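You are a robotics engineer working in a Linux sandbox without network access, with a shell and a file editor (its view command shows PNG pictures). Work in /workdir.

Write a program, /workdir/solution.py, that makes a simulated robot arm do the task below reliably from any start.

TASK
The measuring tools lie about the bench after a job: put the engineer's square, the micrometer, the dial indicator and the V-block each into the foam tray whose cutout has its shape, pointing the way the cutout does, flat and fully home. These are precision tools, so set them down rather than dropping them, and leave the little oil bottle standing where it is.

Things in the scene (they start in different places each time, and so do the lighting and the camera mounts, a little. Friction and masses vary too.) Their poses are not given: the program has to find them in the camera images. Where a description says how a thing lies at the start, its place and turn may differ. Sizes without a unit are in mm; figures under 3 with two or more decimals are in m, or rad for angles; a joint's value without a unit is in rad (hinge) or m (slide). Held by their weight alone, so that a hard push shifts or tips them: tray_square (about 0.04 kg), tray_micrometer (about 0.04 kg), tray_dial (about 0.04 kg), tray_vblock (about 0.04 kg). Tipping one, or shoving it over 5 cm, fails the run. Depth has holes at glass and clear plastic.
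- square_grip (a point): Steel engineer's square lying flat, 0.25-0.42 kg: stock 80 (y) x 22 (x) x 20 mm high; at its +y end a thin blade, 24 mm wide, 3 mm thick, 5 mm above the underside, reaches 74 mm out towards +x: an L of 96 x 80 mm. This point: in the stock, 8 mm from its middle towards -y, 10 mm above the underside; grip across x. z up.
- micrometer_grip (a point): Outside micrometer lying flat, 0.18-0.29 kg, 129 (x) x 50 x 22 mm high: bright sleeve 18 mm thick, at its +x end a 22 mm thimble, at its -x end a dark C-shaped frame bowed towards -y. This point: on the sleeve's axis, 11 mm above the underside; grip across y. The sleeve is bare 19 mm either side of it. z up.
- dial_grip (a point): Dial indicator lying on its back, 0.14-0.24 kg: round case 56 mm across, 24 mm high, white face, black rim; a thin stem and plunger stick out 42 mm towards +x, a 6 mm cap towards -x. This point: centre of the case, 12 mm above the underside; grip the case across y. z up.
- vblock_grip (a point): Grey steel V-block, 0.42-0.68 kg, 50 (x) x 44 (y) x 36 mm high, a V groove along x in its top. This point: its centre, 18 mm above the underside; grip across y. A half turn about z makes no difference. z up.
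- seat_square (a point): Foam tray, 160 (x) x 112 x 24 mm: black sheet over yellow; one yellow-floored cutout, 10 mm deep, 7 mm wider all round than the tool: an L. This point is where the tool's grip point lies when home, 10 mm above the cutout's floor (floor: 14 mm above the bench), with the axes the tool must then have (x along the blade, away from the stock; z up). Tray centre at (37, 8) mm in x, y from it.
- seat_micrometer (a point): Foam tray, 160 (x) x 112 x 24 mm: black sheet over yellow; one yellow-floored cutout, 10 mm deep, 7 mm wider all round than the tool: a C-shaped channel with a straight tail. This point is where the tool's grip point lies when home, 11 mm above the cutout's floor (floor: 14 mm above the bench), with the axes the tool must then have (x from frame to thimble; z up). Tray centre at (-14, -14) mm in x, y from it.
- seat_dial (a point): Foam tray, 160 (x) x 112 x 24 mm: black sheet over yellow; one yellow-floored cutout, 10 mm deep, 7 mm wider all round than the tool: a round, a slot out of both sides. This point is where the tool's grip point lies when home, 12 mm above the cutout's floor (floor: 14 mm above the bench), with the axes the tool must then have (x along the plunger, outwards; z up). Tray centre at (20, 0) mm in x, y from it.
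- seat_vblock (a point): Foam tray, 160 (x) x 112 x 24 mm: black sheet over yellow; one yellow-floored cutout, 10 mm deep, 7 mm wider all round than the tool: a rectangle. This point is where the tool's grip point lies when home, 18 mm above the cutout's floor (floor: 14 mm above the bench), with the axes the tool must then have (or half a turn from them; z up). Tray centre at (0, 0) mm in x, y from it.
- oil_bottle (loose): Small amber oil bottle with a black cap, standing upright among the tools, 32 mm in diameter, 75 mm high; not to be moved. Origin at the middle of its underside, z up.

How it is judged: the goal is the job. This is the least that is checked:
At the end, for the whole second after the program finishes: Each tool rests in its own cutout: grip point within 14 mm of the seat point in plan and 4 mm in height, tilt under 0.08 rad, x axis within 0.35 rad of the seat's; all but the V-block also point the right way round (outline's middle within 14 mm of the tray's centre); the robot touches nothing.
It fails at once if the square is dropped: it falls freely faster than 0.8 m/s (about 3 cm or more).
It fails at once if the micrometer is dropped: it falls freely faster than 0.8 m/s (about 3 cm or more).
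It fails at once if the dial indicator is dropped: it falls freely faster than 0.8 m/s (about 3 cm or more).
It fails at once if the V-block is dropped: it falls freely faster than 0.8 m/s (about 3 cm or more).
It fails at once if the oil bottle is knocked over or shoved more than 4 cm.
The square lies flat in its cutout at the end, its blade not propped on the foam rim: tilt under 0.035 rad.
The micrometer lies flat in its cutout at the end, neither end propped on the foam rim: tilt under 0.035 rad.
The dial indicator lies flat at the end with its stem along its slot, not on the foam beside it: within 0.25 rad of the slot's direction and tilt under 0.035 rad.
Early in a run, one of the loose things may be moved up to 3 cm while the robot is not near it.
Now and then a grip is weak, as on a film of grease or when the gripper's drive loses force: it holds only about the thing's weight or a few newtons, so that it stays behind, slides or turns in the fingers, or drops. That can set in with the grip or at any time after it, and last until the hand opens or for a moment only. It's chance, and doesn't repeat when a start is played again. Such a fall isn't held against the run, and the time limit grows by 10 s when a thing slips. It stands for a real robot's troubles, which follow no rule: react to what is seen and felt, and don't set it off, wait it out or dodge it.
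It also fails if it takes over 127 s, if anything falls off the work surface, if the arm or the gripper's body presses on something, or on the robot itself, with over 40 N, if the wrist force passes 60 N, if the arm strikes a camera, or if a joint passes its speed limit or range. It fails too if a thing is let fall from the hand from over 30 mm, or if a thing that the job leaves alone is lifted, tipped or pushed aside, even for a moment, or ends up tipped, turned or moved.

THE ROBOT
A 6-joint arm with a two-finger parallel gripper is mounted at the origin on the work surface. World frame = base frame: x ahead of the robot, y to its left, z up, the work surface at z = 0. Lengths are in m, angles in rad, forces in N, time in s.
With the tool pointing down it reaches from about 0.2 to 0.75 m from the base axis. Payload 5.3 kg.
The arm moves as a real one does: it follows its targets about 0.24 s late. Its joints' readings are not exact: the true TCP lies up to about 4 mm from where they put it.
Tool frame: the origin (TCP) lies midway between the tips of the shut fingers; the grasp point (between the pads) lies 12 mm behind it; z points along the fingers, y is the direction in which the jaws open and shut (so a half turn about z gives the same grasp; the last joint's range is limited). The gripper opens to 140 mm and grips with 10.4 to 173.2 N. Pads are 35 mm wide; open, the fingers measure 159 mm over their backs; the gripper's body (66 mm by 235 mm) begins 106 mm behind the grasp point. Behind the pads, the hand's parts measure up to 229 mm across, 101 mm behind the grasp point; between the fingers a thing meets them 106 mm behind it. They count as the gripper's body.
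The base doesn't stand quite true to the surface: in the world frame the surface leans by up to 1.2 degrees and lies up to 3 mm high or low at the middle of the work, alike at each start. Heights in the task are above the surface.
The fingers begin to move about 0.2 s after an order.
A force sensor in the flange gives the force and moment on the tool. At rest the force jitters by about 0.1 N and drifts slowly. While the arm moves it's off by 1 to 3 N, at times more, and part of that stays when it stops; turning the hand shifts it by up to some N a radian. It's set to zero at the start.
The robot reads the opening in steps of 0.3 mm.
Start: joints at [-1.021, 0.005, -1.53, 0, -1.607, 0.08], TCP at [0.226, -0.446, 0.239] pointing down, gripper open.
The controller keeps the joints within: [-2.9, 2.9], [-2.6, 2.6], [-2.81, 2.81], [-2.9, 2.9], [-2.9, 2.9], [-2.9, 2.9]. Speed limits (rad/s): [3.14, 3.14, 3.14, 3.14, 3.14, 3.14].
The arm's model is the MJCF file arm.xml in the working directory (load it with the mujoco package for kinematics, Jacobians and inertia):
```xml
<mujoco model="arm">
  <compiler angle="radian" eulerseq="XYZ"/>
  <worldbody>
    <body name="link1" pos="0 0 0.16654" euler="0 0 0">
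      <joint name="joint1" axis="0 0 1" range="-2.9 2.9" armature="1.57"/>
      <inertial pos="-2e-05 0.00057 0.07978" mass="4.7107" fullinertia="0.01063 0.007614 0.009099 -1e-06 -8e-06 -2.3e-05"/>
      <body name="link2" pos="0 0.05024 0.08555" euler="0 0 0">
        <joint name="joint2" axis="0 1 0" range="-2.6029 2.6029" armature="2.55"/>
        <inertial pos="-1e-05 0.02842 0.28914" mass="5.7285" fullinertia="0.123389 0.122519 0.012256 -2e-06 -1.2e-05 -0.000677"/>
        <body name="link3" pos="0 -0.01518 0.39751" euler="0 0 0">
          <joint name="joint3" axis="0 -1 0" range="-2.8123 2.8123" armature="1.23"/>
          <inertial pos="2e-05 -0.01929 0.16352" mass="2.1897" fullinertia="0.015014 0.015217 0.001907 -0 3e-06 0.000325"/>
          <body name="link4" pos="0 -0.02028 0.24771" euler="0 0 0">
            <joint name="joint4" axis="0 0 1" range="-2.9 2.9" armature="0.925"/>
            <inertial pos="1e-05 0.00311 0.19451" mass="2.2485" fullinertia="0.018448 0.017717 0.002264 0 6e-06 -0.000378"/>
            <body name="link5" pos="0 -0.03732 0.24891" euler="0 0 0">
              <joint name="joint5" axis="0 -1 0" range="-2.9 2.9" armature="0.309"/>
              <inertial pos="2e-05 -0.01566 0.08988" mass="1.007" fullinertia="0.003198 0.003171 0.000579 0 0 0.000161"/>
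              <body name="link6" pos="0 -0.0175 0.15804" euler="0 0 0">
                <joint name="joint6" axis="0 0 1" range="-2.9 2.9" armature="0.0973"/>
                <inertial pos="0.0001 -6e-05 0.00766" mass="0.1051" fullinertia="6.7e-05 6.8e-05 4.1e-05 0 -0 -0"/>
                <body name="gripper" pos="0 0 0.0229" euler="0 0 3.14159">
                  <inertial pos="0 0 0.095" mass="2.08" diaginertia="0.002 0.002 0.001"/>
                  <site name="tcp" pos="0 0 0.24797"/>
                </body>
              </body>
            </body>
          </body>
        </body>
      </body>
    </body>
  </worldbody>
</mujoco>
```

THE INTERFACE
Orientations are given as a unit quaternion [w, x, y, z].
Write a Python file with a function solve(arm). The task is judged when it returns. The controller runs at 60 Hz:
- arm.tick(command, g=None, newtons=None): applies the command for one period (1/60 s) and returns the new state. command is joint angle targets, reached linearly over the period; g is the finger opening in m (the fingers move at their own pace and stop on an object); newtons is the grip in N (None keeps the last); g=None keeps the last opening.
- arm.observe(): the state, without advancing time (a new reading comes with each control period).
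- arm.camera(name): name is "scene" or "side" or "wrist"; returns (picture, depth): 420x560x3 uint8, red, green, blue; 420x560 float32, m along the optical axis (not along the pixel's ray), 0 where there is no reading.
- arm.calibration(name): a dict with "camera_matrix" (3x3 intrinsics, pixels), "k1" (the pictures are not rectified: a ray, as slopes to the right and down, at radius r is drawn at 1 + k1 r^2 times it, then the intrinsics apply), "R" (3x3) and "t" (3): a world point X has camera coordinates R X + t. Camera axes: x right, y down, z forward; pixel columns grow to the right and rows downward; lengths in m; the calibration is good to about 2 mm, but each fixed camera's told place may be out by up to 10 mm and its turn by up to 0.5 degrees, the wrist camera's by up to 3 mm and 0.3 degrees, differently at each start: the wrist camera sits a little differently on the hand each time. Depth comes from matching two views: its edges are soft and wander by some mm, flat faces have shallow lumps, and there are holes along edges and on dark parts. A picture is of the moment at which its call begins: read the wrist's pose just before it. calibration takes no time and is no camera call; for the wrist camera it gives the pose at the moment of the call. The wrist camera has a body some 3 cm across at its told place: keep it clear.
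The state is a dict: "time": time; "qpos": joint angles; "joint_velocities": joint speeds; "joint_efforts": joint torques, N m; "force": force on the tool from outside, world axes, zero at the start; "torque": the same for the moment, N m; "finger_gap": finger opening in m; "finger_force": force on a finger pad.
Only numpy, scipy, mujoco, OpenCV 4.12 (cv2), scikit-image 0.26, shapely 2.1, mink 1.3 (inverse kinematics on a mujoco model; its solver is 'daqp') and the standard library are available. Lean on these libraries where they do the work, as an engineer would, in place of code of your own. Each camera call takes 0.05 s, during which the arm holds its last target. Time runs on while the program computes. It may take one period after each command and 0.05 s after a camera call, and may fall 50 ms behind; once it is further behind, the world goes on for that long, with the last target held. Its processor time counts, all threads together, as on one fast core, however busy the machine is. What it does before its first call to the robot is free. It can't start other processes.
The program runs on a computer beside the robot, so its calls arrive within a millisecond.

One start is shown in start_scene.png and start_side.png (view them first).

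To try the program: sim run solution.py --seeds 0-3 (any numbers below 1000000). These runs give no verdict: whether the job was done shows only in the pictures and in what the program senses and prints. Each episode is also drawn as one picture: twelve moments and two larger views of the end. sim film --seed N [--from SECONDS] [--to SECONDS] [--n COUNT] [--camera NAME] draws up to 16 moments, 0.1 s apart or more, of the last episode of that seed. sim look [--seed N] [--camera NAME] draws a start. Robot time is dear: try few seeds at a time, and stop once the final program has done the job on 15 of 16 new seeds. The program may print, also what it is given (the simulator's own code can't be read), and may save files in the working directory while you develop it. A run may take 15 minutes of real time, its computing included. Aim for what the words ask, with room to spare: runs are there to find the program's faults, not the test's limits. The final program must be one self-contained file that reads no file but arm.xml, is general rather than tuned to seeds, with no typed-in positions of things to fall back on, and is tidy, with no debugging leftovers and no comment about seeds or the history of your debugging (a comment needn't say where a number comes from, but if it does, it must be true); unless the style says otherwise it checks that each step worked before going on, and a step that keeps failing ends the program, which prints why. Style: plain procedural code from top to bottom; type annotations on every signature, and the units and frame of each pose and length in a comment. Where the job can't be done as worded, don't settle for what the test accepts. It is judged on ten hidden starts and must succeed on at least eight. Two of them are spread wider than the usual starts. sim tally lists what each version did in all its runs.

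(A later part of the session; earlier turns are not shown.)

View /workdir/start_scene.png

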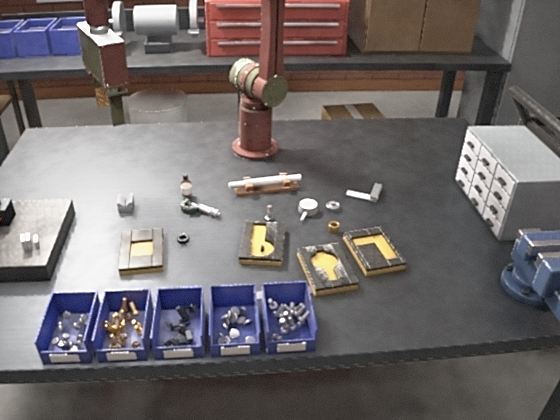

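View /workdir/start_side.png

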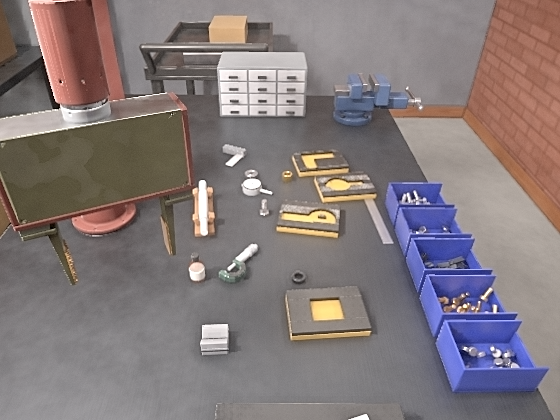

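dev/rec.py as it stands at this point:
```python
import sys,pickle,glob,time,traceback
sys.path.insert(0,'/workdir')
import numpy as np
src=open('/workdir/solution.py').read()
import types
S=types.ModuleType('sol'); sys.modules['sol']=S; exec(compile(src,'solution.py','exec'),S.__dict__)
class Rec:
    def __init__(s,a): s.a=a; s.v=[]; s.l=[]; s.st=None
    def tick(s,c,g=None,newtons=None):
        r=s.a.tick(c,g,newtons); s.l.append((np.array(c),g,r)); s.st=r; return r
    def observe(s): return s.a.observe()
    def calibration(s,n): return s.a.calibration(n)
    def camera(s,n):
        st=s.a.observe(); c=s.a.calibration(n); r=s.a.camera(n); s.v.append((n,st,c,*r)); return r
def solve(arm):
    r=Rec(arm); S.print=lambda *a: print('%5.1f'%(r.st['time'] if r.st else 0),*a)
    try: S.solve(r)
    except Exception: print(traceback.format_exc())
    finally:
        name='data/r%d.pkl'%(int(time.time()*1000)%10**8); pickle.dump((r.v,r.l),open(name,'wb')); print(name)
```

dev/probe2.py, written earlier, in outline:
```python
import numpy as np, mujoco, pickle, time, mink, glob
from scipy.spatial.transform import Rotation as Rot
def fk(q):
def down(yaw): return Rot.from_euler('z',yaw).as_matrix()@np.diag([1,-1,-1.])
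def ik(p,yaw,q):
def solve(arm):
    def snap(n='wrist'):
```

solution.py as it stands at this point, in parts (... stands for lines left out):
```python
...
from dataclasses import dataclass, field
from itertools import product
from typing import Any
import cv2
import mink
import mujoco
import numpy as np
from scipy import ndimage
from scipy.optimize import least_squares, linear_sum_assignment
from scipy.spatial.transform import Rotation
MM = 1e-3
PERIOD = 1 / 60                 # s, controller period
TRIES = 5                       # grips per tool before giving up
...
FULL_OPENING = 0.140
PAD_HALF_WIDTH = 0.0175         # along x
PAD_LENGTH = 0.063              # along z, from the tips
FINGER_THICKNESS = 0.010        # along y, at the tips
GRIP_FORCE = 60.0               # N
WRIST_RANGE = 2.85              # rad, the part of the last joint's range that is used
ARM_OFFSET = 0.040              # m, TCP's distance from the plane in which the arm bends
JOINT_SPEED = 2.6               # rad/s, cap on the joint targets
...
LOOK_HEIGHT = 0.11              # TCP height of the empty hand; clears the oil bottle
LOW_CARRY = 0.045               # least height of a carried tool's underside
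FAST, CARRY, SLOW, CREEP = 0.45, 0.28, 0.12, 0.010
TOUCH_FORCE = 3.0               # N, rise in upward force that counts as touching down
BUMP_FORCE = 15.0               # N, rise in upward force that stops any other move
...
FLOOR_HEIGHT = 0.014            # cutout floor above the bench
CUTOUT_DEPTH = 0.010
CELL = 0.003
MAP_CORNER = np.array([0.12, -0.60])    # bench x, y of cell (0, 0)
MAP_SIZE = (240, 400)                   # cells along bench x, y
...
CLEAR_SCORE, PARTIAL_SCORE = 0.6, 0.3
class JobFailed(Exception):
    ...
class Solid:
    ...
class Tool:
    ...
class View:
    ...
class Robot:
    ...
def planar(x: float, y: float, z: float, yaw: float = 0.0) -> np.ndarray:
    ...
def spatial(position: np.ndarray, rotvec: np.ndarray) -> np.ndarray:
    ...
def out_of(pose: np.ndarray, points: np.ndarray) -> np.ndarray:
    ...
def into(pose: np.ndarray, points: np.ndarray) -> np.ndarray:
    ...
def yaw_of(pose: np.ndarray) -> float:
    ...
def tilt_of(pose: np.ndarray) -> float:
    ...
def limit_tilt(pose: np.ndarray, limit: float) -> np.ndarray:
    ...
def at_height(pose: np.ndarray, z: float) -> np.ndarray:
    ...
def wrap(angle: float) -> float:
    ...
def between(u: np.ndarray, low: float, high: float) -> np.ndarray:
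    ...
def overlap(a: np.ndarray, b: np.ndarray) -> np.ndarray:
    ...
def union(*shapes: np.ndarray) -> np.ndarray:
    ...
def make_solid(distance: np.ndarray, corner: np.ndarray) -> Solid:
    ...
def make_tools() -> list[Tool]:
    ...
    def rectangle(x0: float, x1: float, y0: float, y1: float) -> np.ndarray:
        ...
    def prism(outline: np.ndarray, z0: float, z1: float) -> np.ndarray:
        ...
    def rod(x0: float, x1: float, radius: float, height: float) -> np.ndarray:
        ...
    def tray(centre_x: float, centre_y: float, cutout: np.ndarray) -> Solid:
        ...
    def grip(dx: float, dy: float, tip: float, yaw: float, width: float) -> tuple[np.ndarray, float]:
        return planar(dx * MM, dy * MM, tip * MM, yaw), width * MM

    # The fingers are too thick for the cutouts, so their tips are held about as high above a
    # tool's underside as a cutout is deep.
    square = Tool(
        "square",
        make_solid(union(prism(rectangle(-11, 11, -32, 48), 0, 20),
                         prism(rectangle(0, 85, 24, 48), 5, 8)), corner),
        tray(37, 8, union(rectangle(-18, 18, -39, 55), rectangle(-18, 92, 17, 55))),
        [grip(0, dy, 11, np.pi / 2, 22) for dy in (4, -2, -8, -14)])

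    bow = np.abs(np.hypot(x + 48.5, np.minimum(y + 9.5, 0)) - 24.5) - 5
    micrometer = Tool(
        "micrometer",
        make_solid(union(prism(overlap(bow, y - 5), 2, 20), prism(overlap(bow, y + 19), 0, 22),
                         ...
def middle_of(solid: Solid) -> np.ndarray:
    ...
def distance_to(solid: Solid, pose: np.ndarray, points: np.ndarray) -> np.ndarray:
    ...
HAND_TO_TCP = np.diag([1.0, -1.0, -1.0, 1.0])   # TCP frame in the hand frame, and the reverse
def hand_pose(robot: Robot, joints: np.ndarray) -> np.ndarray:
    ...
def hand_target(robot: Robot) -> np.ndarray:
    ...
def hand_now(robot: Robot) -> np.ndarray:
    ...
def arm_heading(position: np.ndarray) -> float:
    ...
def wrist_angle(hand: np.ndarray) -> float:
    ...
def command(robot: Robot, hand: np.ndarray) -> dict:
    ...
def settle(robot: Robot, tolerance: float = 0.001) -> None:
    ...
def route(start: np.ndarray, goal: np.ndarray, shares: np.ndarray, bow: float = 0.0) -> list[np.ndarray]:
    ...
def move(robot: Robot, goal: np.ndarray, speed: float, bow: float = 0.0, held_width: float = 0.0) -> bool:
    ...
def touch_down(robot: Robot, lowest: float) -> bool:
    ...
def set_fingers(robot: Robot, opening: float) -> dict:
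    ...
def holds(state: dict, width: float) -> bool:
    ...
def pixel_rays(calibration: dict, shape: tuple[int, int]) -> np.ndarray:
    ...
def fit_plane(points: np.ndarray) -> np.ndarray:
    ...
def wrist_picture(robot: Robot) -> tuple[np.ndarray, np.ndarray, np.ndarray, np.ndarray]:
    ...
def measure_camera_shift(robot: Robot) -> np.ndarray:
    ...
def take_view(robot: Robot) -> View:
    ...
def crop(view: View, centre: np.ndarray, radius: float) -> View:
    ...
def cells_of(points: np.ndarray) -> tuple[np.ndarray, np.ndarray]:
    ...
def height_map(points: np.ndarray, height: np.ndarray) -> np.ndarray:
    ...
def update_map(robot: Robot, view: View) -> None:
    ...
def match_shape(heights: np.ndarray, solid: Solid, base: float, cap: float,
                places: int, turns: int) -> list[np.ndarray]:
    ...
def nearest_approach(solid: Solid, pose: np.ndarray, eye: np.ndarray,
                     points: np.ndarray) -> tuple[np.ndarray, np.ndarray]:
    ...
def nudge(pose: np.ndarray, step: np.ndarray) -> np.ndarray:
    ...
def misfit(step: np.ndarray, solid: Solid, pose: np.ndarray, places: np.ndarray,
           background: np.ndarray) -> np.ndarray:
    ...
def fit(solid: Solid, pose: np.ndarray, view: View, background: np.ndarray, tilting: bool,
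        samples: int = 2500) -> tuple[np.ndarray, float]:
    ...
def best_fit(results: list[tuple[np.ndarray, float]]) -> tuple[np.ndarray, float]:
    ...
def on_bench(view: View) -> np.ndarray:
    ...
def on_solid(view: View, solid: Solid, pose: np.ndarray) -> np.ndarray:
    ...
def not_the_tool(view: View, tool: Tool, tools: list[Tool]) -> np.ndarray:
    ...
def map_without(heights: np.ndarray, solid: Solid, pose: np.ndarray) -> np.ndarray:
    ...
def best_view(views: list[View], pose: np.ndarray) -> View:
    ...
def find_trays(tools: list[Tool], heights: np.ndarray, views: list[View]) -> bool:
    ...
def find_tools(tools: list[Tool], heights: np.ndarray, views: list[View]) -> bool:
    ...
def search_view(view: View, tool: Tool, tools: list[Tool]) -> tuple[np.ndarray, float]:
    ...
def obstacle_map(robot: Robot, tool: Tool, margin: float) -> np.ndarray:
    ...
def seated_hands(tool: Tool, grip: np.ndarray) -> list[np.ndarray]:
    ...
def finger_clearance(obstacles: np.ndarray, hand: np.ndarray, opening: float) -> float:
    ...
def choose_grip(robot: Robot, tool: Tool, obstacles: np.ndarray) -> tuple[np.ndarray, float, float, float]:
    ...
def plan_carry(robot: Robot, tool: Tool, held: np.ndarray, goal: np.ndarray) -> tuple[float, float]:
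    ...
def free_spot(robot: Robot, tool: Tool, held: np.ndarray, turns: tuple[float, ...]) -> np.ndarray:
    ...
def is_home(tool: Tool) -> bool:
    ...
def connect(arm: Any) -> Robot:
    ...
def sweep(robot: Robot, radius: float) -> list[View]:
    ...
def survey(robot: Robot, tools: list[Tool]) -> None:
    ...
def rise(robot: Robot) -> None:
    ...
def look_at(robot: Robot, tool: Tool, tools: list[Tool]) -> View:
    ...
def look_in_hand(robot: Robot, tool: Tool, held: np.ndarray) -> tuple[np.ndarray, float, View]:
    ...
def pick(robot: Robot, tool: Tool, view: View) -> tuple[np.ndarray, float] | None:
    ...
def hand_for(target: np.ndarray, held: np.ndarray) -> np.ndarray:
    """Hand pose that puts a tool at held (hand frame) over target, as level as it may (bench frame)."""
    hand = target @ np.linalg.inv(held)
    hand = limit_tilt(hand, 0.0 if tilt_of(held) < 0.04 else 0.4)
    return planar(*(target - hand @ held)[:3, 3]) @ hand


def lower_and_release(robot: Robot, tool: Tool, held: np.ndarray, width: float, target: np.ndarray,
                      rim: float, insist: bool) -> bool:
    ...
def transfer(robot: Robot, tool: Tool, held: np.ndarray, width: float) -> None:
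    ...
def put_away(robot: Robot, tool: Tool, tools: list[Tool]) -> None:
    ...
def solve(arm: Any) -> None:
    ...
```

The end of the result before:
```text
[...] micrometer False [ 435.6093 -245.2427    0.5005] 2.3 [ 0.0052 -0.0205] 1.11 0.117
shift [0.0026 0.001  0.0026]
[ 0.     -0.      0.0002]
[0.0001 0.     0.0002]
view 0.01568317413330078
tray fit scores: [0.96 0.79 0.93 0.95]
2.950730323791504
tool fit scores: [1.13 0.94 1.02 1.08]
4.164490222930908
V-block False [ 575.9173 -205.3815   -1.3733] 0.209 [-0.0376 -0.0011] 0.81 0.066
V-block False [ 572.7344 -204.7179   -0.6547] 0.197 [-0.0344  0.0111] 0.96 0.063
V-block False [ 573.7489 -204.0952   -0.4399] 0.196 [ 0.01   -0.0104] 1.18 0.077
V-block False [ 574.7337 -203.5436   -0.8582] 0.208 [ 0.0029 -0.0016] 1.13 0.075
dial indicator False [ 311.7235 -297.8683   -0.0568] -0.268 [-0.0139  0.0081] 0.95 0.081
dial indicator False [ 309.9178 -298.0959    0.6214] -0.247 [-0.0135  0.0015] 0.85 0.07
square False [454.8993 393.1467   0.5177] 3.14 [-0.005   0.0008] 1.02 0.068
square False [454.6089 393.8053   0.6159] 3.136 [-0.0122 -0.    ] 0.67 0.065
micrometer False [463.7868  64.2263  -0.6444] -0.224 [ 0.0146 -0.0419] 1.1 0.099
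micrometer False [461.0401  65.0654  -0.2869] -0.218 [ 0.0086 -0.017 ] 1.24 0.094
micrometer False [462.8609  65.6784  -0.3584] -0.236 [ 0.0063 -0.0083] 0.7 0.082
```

```bash
cd /workdir; sed -i 's/prism(overlap(bow, y - 5), 2, 20), prism(overlap(bow, y + 19), 0, 22)/prism(overlap(bow, y - 5), 2, 20.5), prism(overlap(bow, y + 17), 0, 22.5)/; s/0.0 if tilt_of(held) < 0.04 else/0.0 if tilt_of(held) < 0.06 else/' solution.py; time sim run dev/rec.py --seeds 0
```

```text
seed 0: ran (72.56 s, 9.29 s of it while the program computed)
  peaks (forces smoothed over 0.04 s; joint_speed as a share of its limit): {'wrist_N': 6.51, 'joint_speed': 0.74}
  printed:
      4.8 tray fit scores: [0.84 0.92 0.9  0.84]
      4.8 tool fit scores: [1.07 0.79 0.94 1.06]
     10.2   look 0.93 [ 3.834e-01  2.439e-01 -1.000e-04] yaw 1.422 tilt 0.009
     10.2   grip room 11.8 open 0.074 wrist -0.77
     13.8   carry 0.104 bow 0.0
     14.3 dial indicator: slipped out while being lifted
     16.1   look 0.94 [ 3.797e-01  2.427e-01 -1.000e-04] yaw 1.422 tilt 0.012
     16.1   grip room 15.6 open 0.074 wrist -0.76
     19.7   carry 0.056 bow 0.05
     21.0   in hand 0.85 d [-0.   0.5  0.1] rot [-0.002  0.    -0.01 ] gap 0.0550 ff 60.0
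     22.8   in hand 0.85 d [ 0.  -0.  -0.1] rot [-0.007 -0.001  0.006] gap 0.0550 ff 60.0
     22.8   seat 0.54 [-0.6 -1.7 -1.8] 0.001
     25.5   touched True 0.9 mm
     27.6   look 0.94 [0.5241 0.3879 0.0131] yaw 0.252 tilt 0.008
     27.6 dial indicator: home at 28.2 s, 0.7 mm from the seat, tilt 0.008 rad
     30.0   look 1.05 [ 0.4535  0.1079 -0.0007] yaw -1.925 tilt 0.011
     30.0   grip room 37.0 open 0.036 wrist -0.90
     33.1   carry 0.103 bow 0.0
     34.5   in hand 0.75 d [ 0.3  0.3 -0.2] rot [ 0.016  0.003 -0.002] gap 0.0165 ff 59.7
     36.4   in hand 0.75 d [-0.   0.1  0. ] rot [-0.004  0.001  0.002] gap 0.0165 ff 59.7
     36.4   seat 0.52 [-1.3 -2.  -1. ] 0.002
     39.6   touched True -0.8 mm
     41.8   look 1.04 [ 0.6416 -0.1147  0.0132] yaw -3.064 tilt 0.015
     41.8 micrometer: home at 42.4 s, 0.6 mm from the seat, tilt 0.015 rad
     44.3   look 0.96 [ 0.4932  0.0134 -0.    ] yaw -2.818 tilt 0.002
     44.3   grip room 48.3 open 0.040 wrist -1.79
     47.4   carry 0.074 bow 0.0
     48.6   in hand 0.58 d [ 0.1 -0.1 -0. ] rot [-0.004  0.001 -0.016] gap 0.0216 ff 60.0
     51.4   in hand 0.57 d [ 0.1  0.2 -0. ] rot [-0.001 -0.001  0.007] gap 0.0216 ff 60.0
     51.4   seat 0.63 [-1.3 -2.5  0.5] -0.004
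     54.2   touched True 0.4 mm
     56.4   look 0.96 [ 0.6066 -0.3422  0.0141] yaw -0.025 tilt 0.003
     56.4 square: home at 57.0 s, 0.4 mm from the seat, tilt 0.003 rad
     58.7   look 1.04 [ 4.716e-01 -3.257e-01 -2.000e-04] yaw 2.841 tilt 0.002
     58.7   grip room 64.4 open 0.062 wrist -0.23
     62.2   carry 0.062 bow 0.0
     63.3   in hand 0.94 d [ 0.1 -0.1  0.1] rot [-0.004 -0.     0.001] gap 0.0439 ff 60.0
     65.7   in hand 0.95 d [ 0.1  0.  -0.1] rot [ 0.001  0.001 -0.005] gap 0.0439 ff 60.0
     65.7   seat 0.49 [ 0.8 -2.  -0.5] 0.009
     68.5   touched True 0.1 mm
     70.6   look 1.05 [0.617  0.1332 0.0127] yaw 3.081 tilt 0.004
     70.6 V-block: home at 71.2 s, 0.5 mm from the seat, tilt 0.004 rad
     70.6 all four tools are home
    data/r23936775.pkl
seed 0 drawn, picture: /workdir/pics/film_5_0.png
1 run

real	1m18.987s
user	0m0.031s
sys	0m0.004s
```

View /workdir/pics/film_5_0.png

```bash
cd /workdir; cat > dev/pl.py <<'E'
import sys,pickle,cv2,numpy as np
v,l=pickle.load(open(sys.argv[1],'rb'))
t0,t1=float(sys.argv[2]),float(sys.argv[3]); st=int(sys.argv[4]) if len(sys.argv)>4 else 3
sys.path.insert(0,'dev'); from probe2 import fk
np.set_printoptions(precision=2,suppress=True)
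for c,g,s in [x for x in l if t0<=x[2]['time']<=t1][::st]: print('%.2f'%s['time'],fk(s['qpos'])[0]*1000,'gap %.1f ff %.1f'%(s['finger_gap']*1000,s['finger_force']),s['force'],s['torque'])
r=[cv2.putText(x[3][...,::-1].copy(),'%.1f'%x[1]['time'],(5,25),0,.8,(0,255,0),2) for x in v]
if len(sys.argv)>5: r=[a for a,x in zip(r,v) if t0-6<x[1]['time']<t1+12]
r+=[r[0]*0]*(-len(r)%4)
im=np.vstack([np.hstack(r[i:i+4]) for i in range(0,len(r),4)]); cv2.imwrite('pics/t.png',cv2.resize(im,None,fx=.75,fy=.75,interpolation=cv2.INTER_AREA))
E
python dev/pl.py data/r23936775.pkl 12.8 14.6
```

View /workdir/pics/t.png

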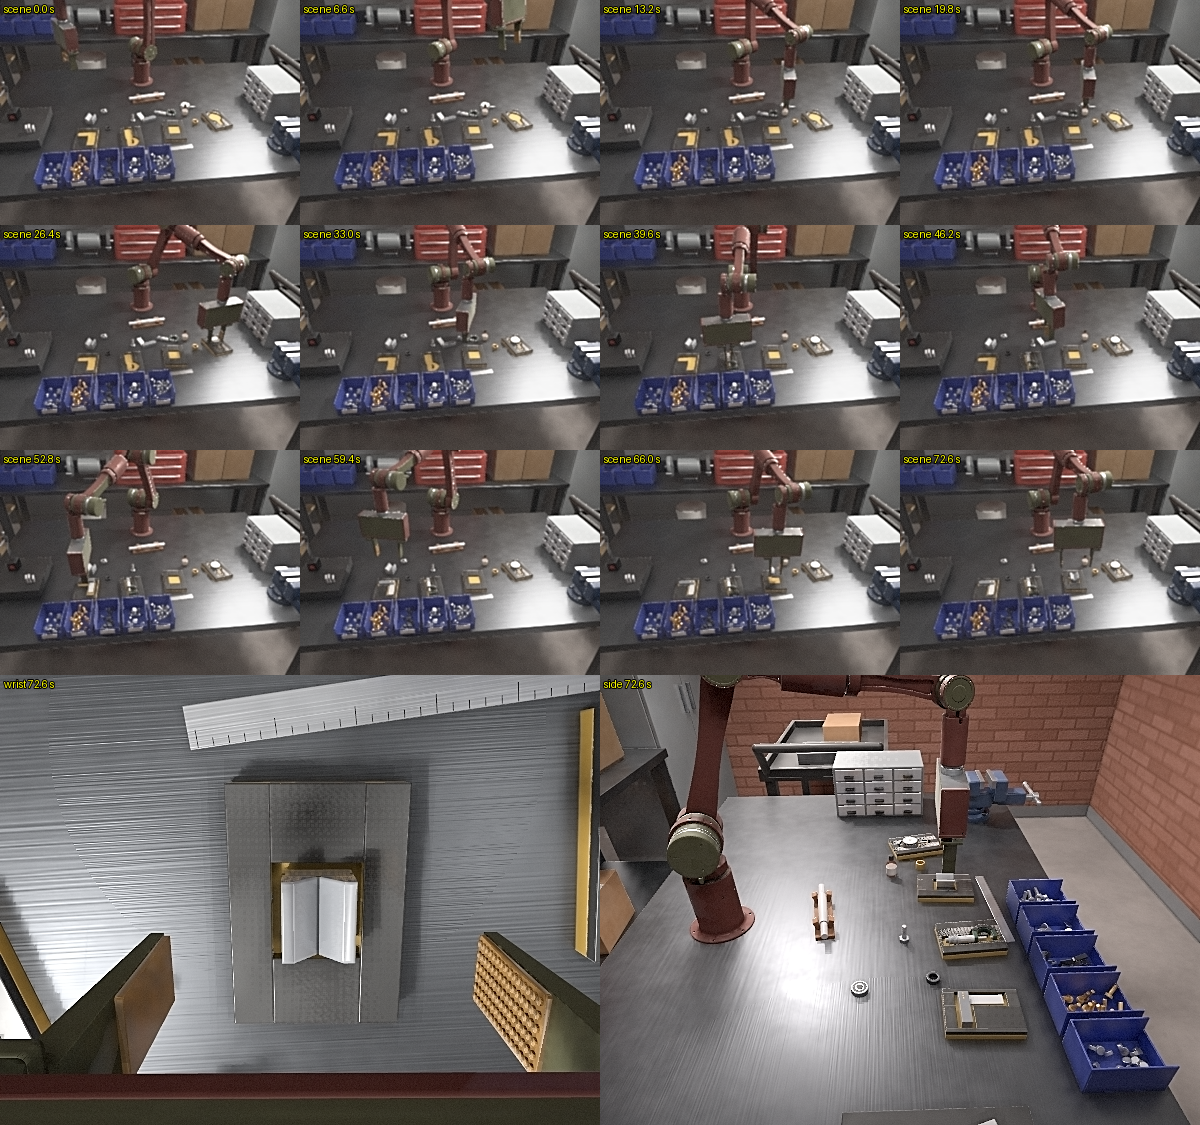

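```text
12.80 [384.18 243.2   17.62] gap 74.1 ff 0.0 [-5.13 -9.28  0.29] [-0.33  0.16  0.12]
12.85 [384.13 243.27  17.49] gap 74.1 ff 0.0 [-5.22 -9.54  0.3 ] [-0.34  0.15  0.11]
12.90 [384.09 243.31  17.38] gap 74.1 ff 0.0 [-5.05 -9.41  0.39] [-0.34  0.15  0.12]
12.95 [384.05 243.34  17.31] gap 74.1 ff 0.0 [-5.21 -9.68  0.31] [-0.34  0.16  0.11]
13.00 [384.03 243.34  17.25] gap 74.1 ff 0.0 [-4.95 -9.74  0.28] [-0.34  0.16  0.11]
13.05 [384.01 243.34  17.21] gap 74.1 ff 0.0 [-5.01 -9.73  0.36] [-0.35  0.16  0.11]
13.10 [383.99 243.34  17.17] gap 74.1 ff 0.0 [-4.96 -9.59  0.15] [-0.35  0.16  0.11]
13.15 [383.98 243.33  17.15] gap 74.1 ff 0.0 [-4.81 -9.73  0.38] [-0.35  0.15  0.11]
13.20 [383.96 243.32  17.12] gap 74.1 ff 0.0 [-4.93 -9.58  0.53] [-0.34  0.15  0.11]
13.25 [383.96 243.32  17.11] gap 74.1 ff 0.0 [-5.01 -9.69  0.46] [-0.35  0.15  0.11]
13.30 [383.95 243.3   17.09] gap 74.1 ff 0.0 [-5.05 -9.86  0.09] [-0.35  0.15  0.11]
13.35 [383.94 243.3   17.08] gap 74.1 ff 0.0 [-5.03 -9.72  0.55] [-0.35  0.16  0.1 ]
13.40 [383.94 243.3   17.08] gap 74.1 ff 0.0 [-5.15 -9.7   0.4 ] [-0.35  0.16  0.11]
13.45 [383.94 243.3   17.08] gap 74.1 ff 0.0 [-5.22 -9.63  0.5 ] [-0.35  0.16  0.11]
13.50 [383.76 243.51  17.04] gap 74.1 ff 0.0 [-5.18 -9.64  0.26] [-0.35  0.16  0.11]
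13.55 [383.57 243.73  17.01] gap 74.1 ff 0.0 [-5.24 -9.46  0.23] [-0.34  0.17  0.1 ]
13.60 [383.53 243.8   17.  ] gap 72.8 ff 0.0 [-5.27 -9.72  0.25] [-0.35  0.16  0.11]
13.65 [383.53 243.81  17.  ] gap 63.9 ff 0.0 [-5.1  -9.53  0.24] [-0.35  0.16  0.11]
13.70 [383.53 243.82  17.01] gap 55.0 ff 60.1 [ -5.73 -10.04   0.74] [-0.47  0.14  0.12]
13.75 [383.56 243.81  17.01] gap 55.0 ff 60.0 [-5.19 -9.82  1.03] [-0.37  0.11  0.11]
13.80 [383.56 243.82  17.02] gap 55.0 ff 60.0 [-5.11 -9.87  1.01] [-0.39  0.1   0.11]
13.85 [383.56 243.82  17.02] gap 55.0 ff 60.0 [-4.92 -9.79  0.95] [-0.38  0.1   0.11]
13.90 [383.55 243.82  17.01] gap 55.0 ff 33.7 [-4.93 -9.7  -0.52] [-0.34  0.13  0.11]
13.95 [383.55 243.81  17.01] gap 55.6 ff 8.3 [-5.29 -9.77  0.19] [-0.39  0.19  0.11]
14.00 [383.55 243.81  17.  ] gap 55.6 ff 6.5 [-5.08 -9.82  0.17] [-0.39  0.19  0.11]
14.05 [383.55 243.81  17.  ] gap 55.6 ff 6.3 [-5.39 -9.79  0.11] [-0.39  0.19  0.11]
14.10 [383.54 243.81  17.  ] gap 55.6 ff 6.3 [-5.32 -9.81  0.36] [-0.4   0.19  0.11]
14.15 [383.29 243.62  17.03] gap 55.6 ff 6.3 [-3.   -7.54  0.17] [-0.12 -0.18  0.1 ]
14.20 [381.54 242.38  17.84] gap 55.6 ff 6.3 [-5.53 -9.81 -2.68] [-0.38  0.16  0.11]
14.25 [380.51 241.67  20.88] gap 55.6 ff 6.3 [ -5.55 -10.11  -2.63] [-0.4   0.16  0.11]
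14.30 [380.56 241.78  25.86] gap 55.3 ff 6.1 [-5.91 -9.26 -2.05] [-0.35  0.24  0.12]
14.35 [381.15 242.25  32.22] gap 31.8 ff 0.0 [-5.18 -9.54 -1.36] [-0.34  0.14  0.11]
14.40 [381.85 242.83  39.43] gap 11.1 ff 0.0 [ -4.8  -10.89  -0.75] [-0.36  0.14  0.12]
14.45 [382.57 243.42  46.54] gap 3.8 ff 0.0 [-5.46 -9.39  0.05] [-0.34  0.15  0.12]
14.50 [383.15 243.89  52.44] gap 1.3 ff 0.0 [-5.06 -8.81  1.31] [-0.32  0.14  0.12]
14.55 [383.46 244.15  56.82] gap 1.9 ff 0.0 [-5.28 -9.58  0.4 ] [-0.34  0.14  0.12]
14.60 [383.54 244.24  59.87] gap 10.8 ff 0.0 [-5.34 -9.38  0.24] [-0.36  0.15  0.12]
```

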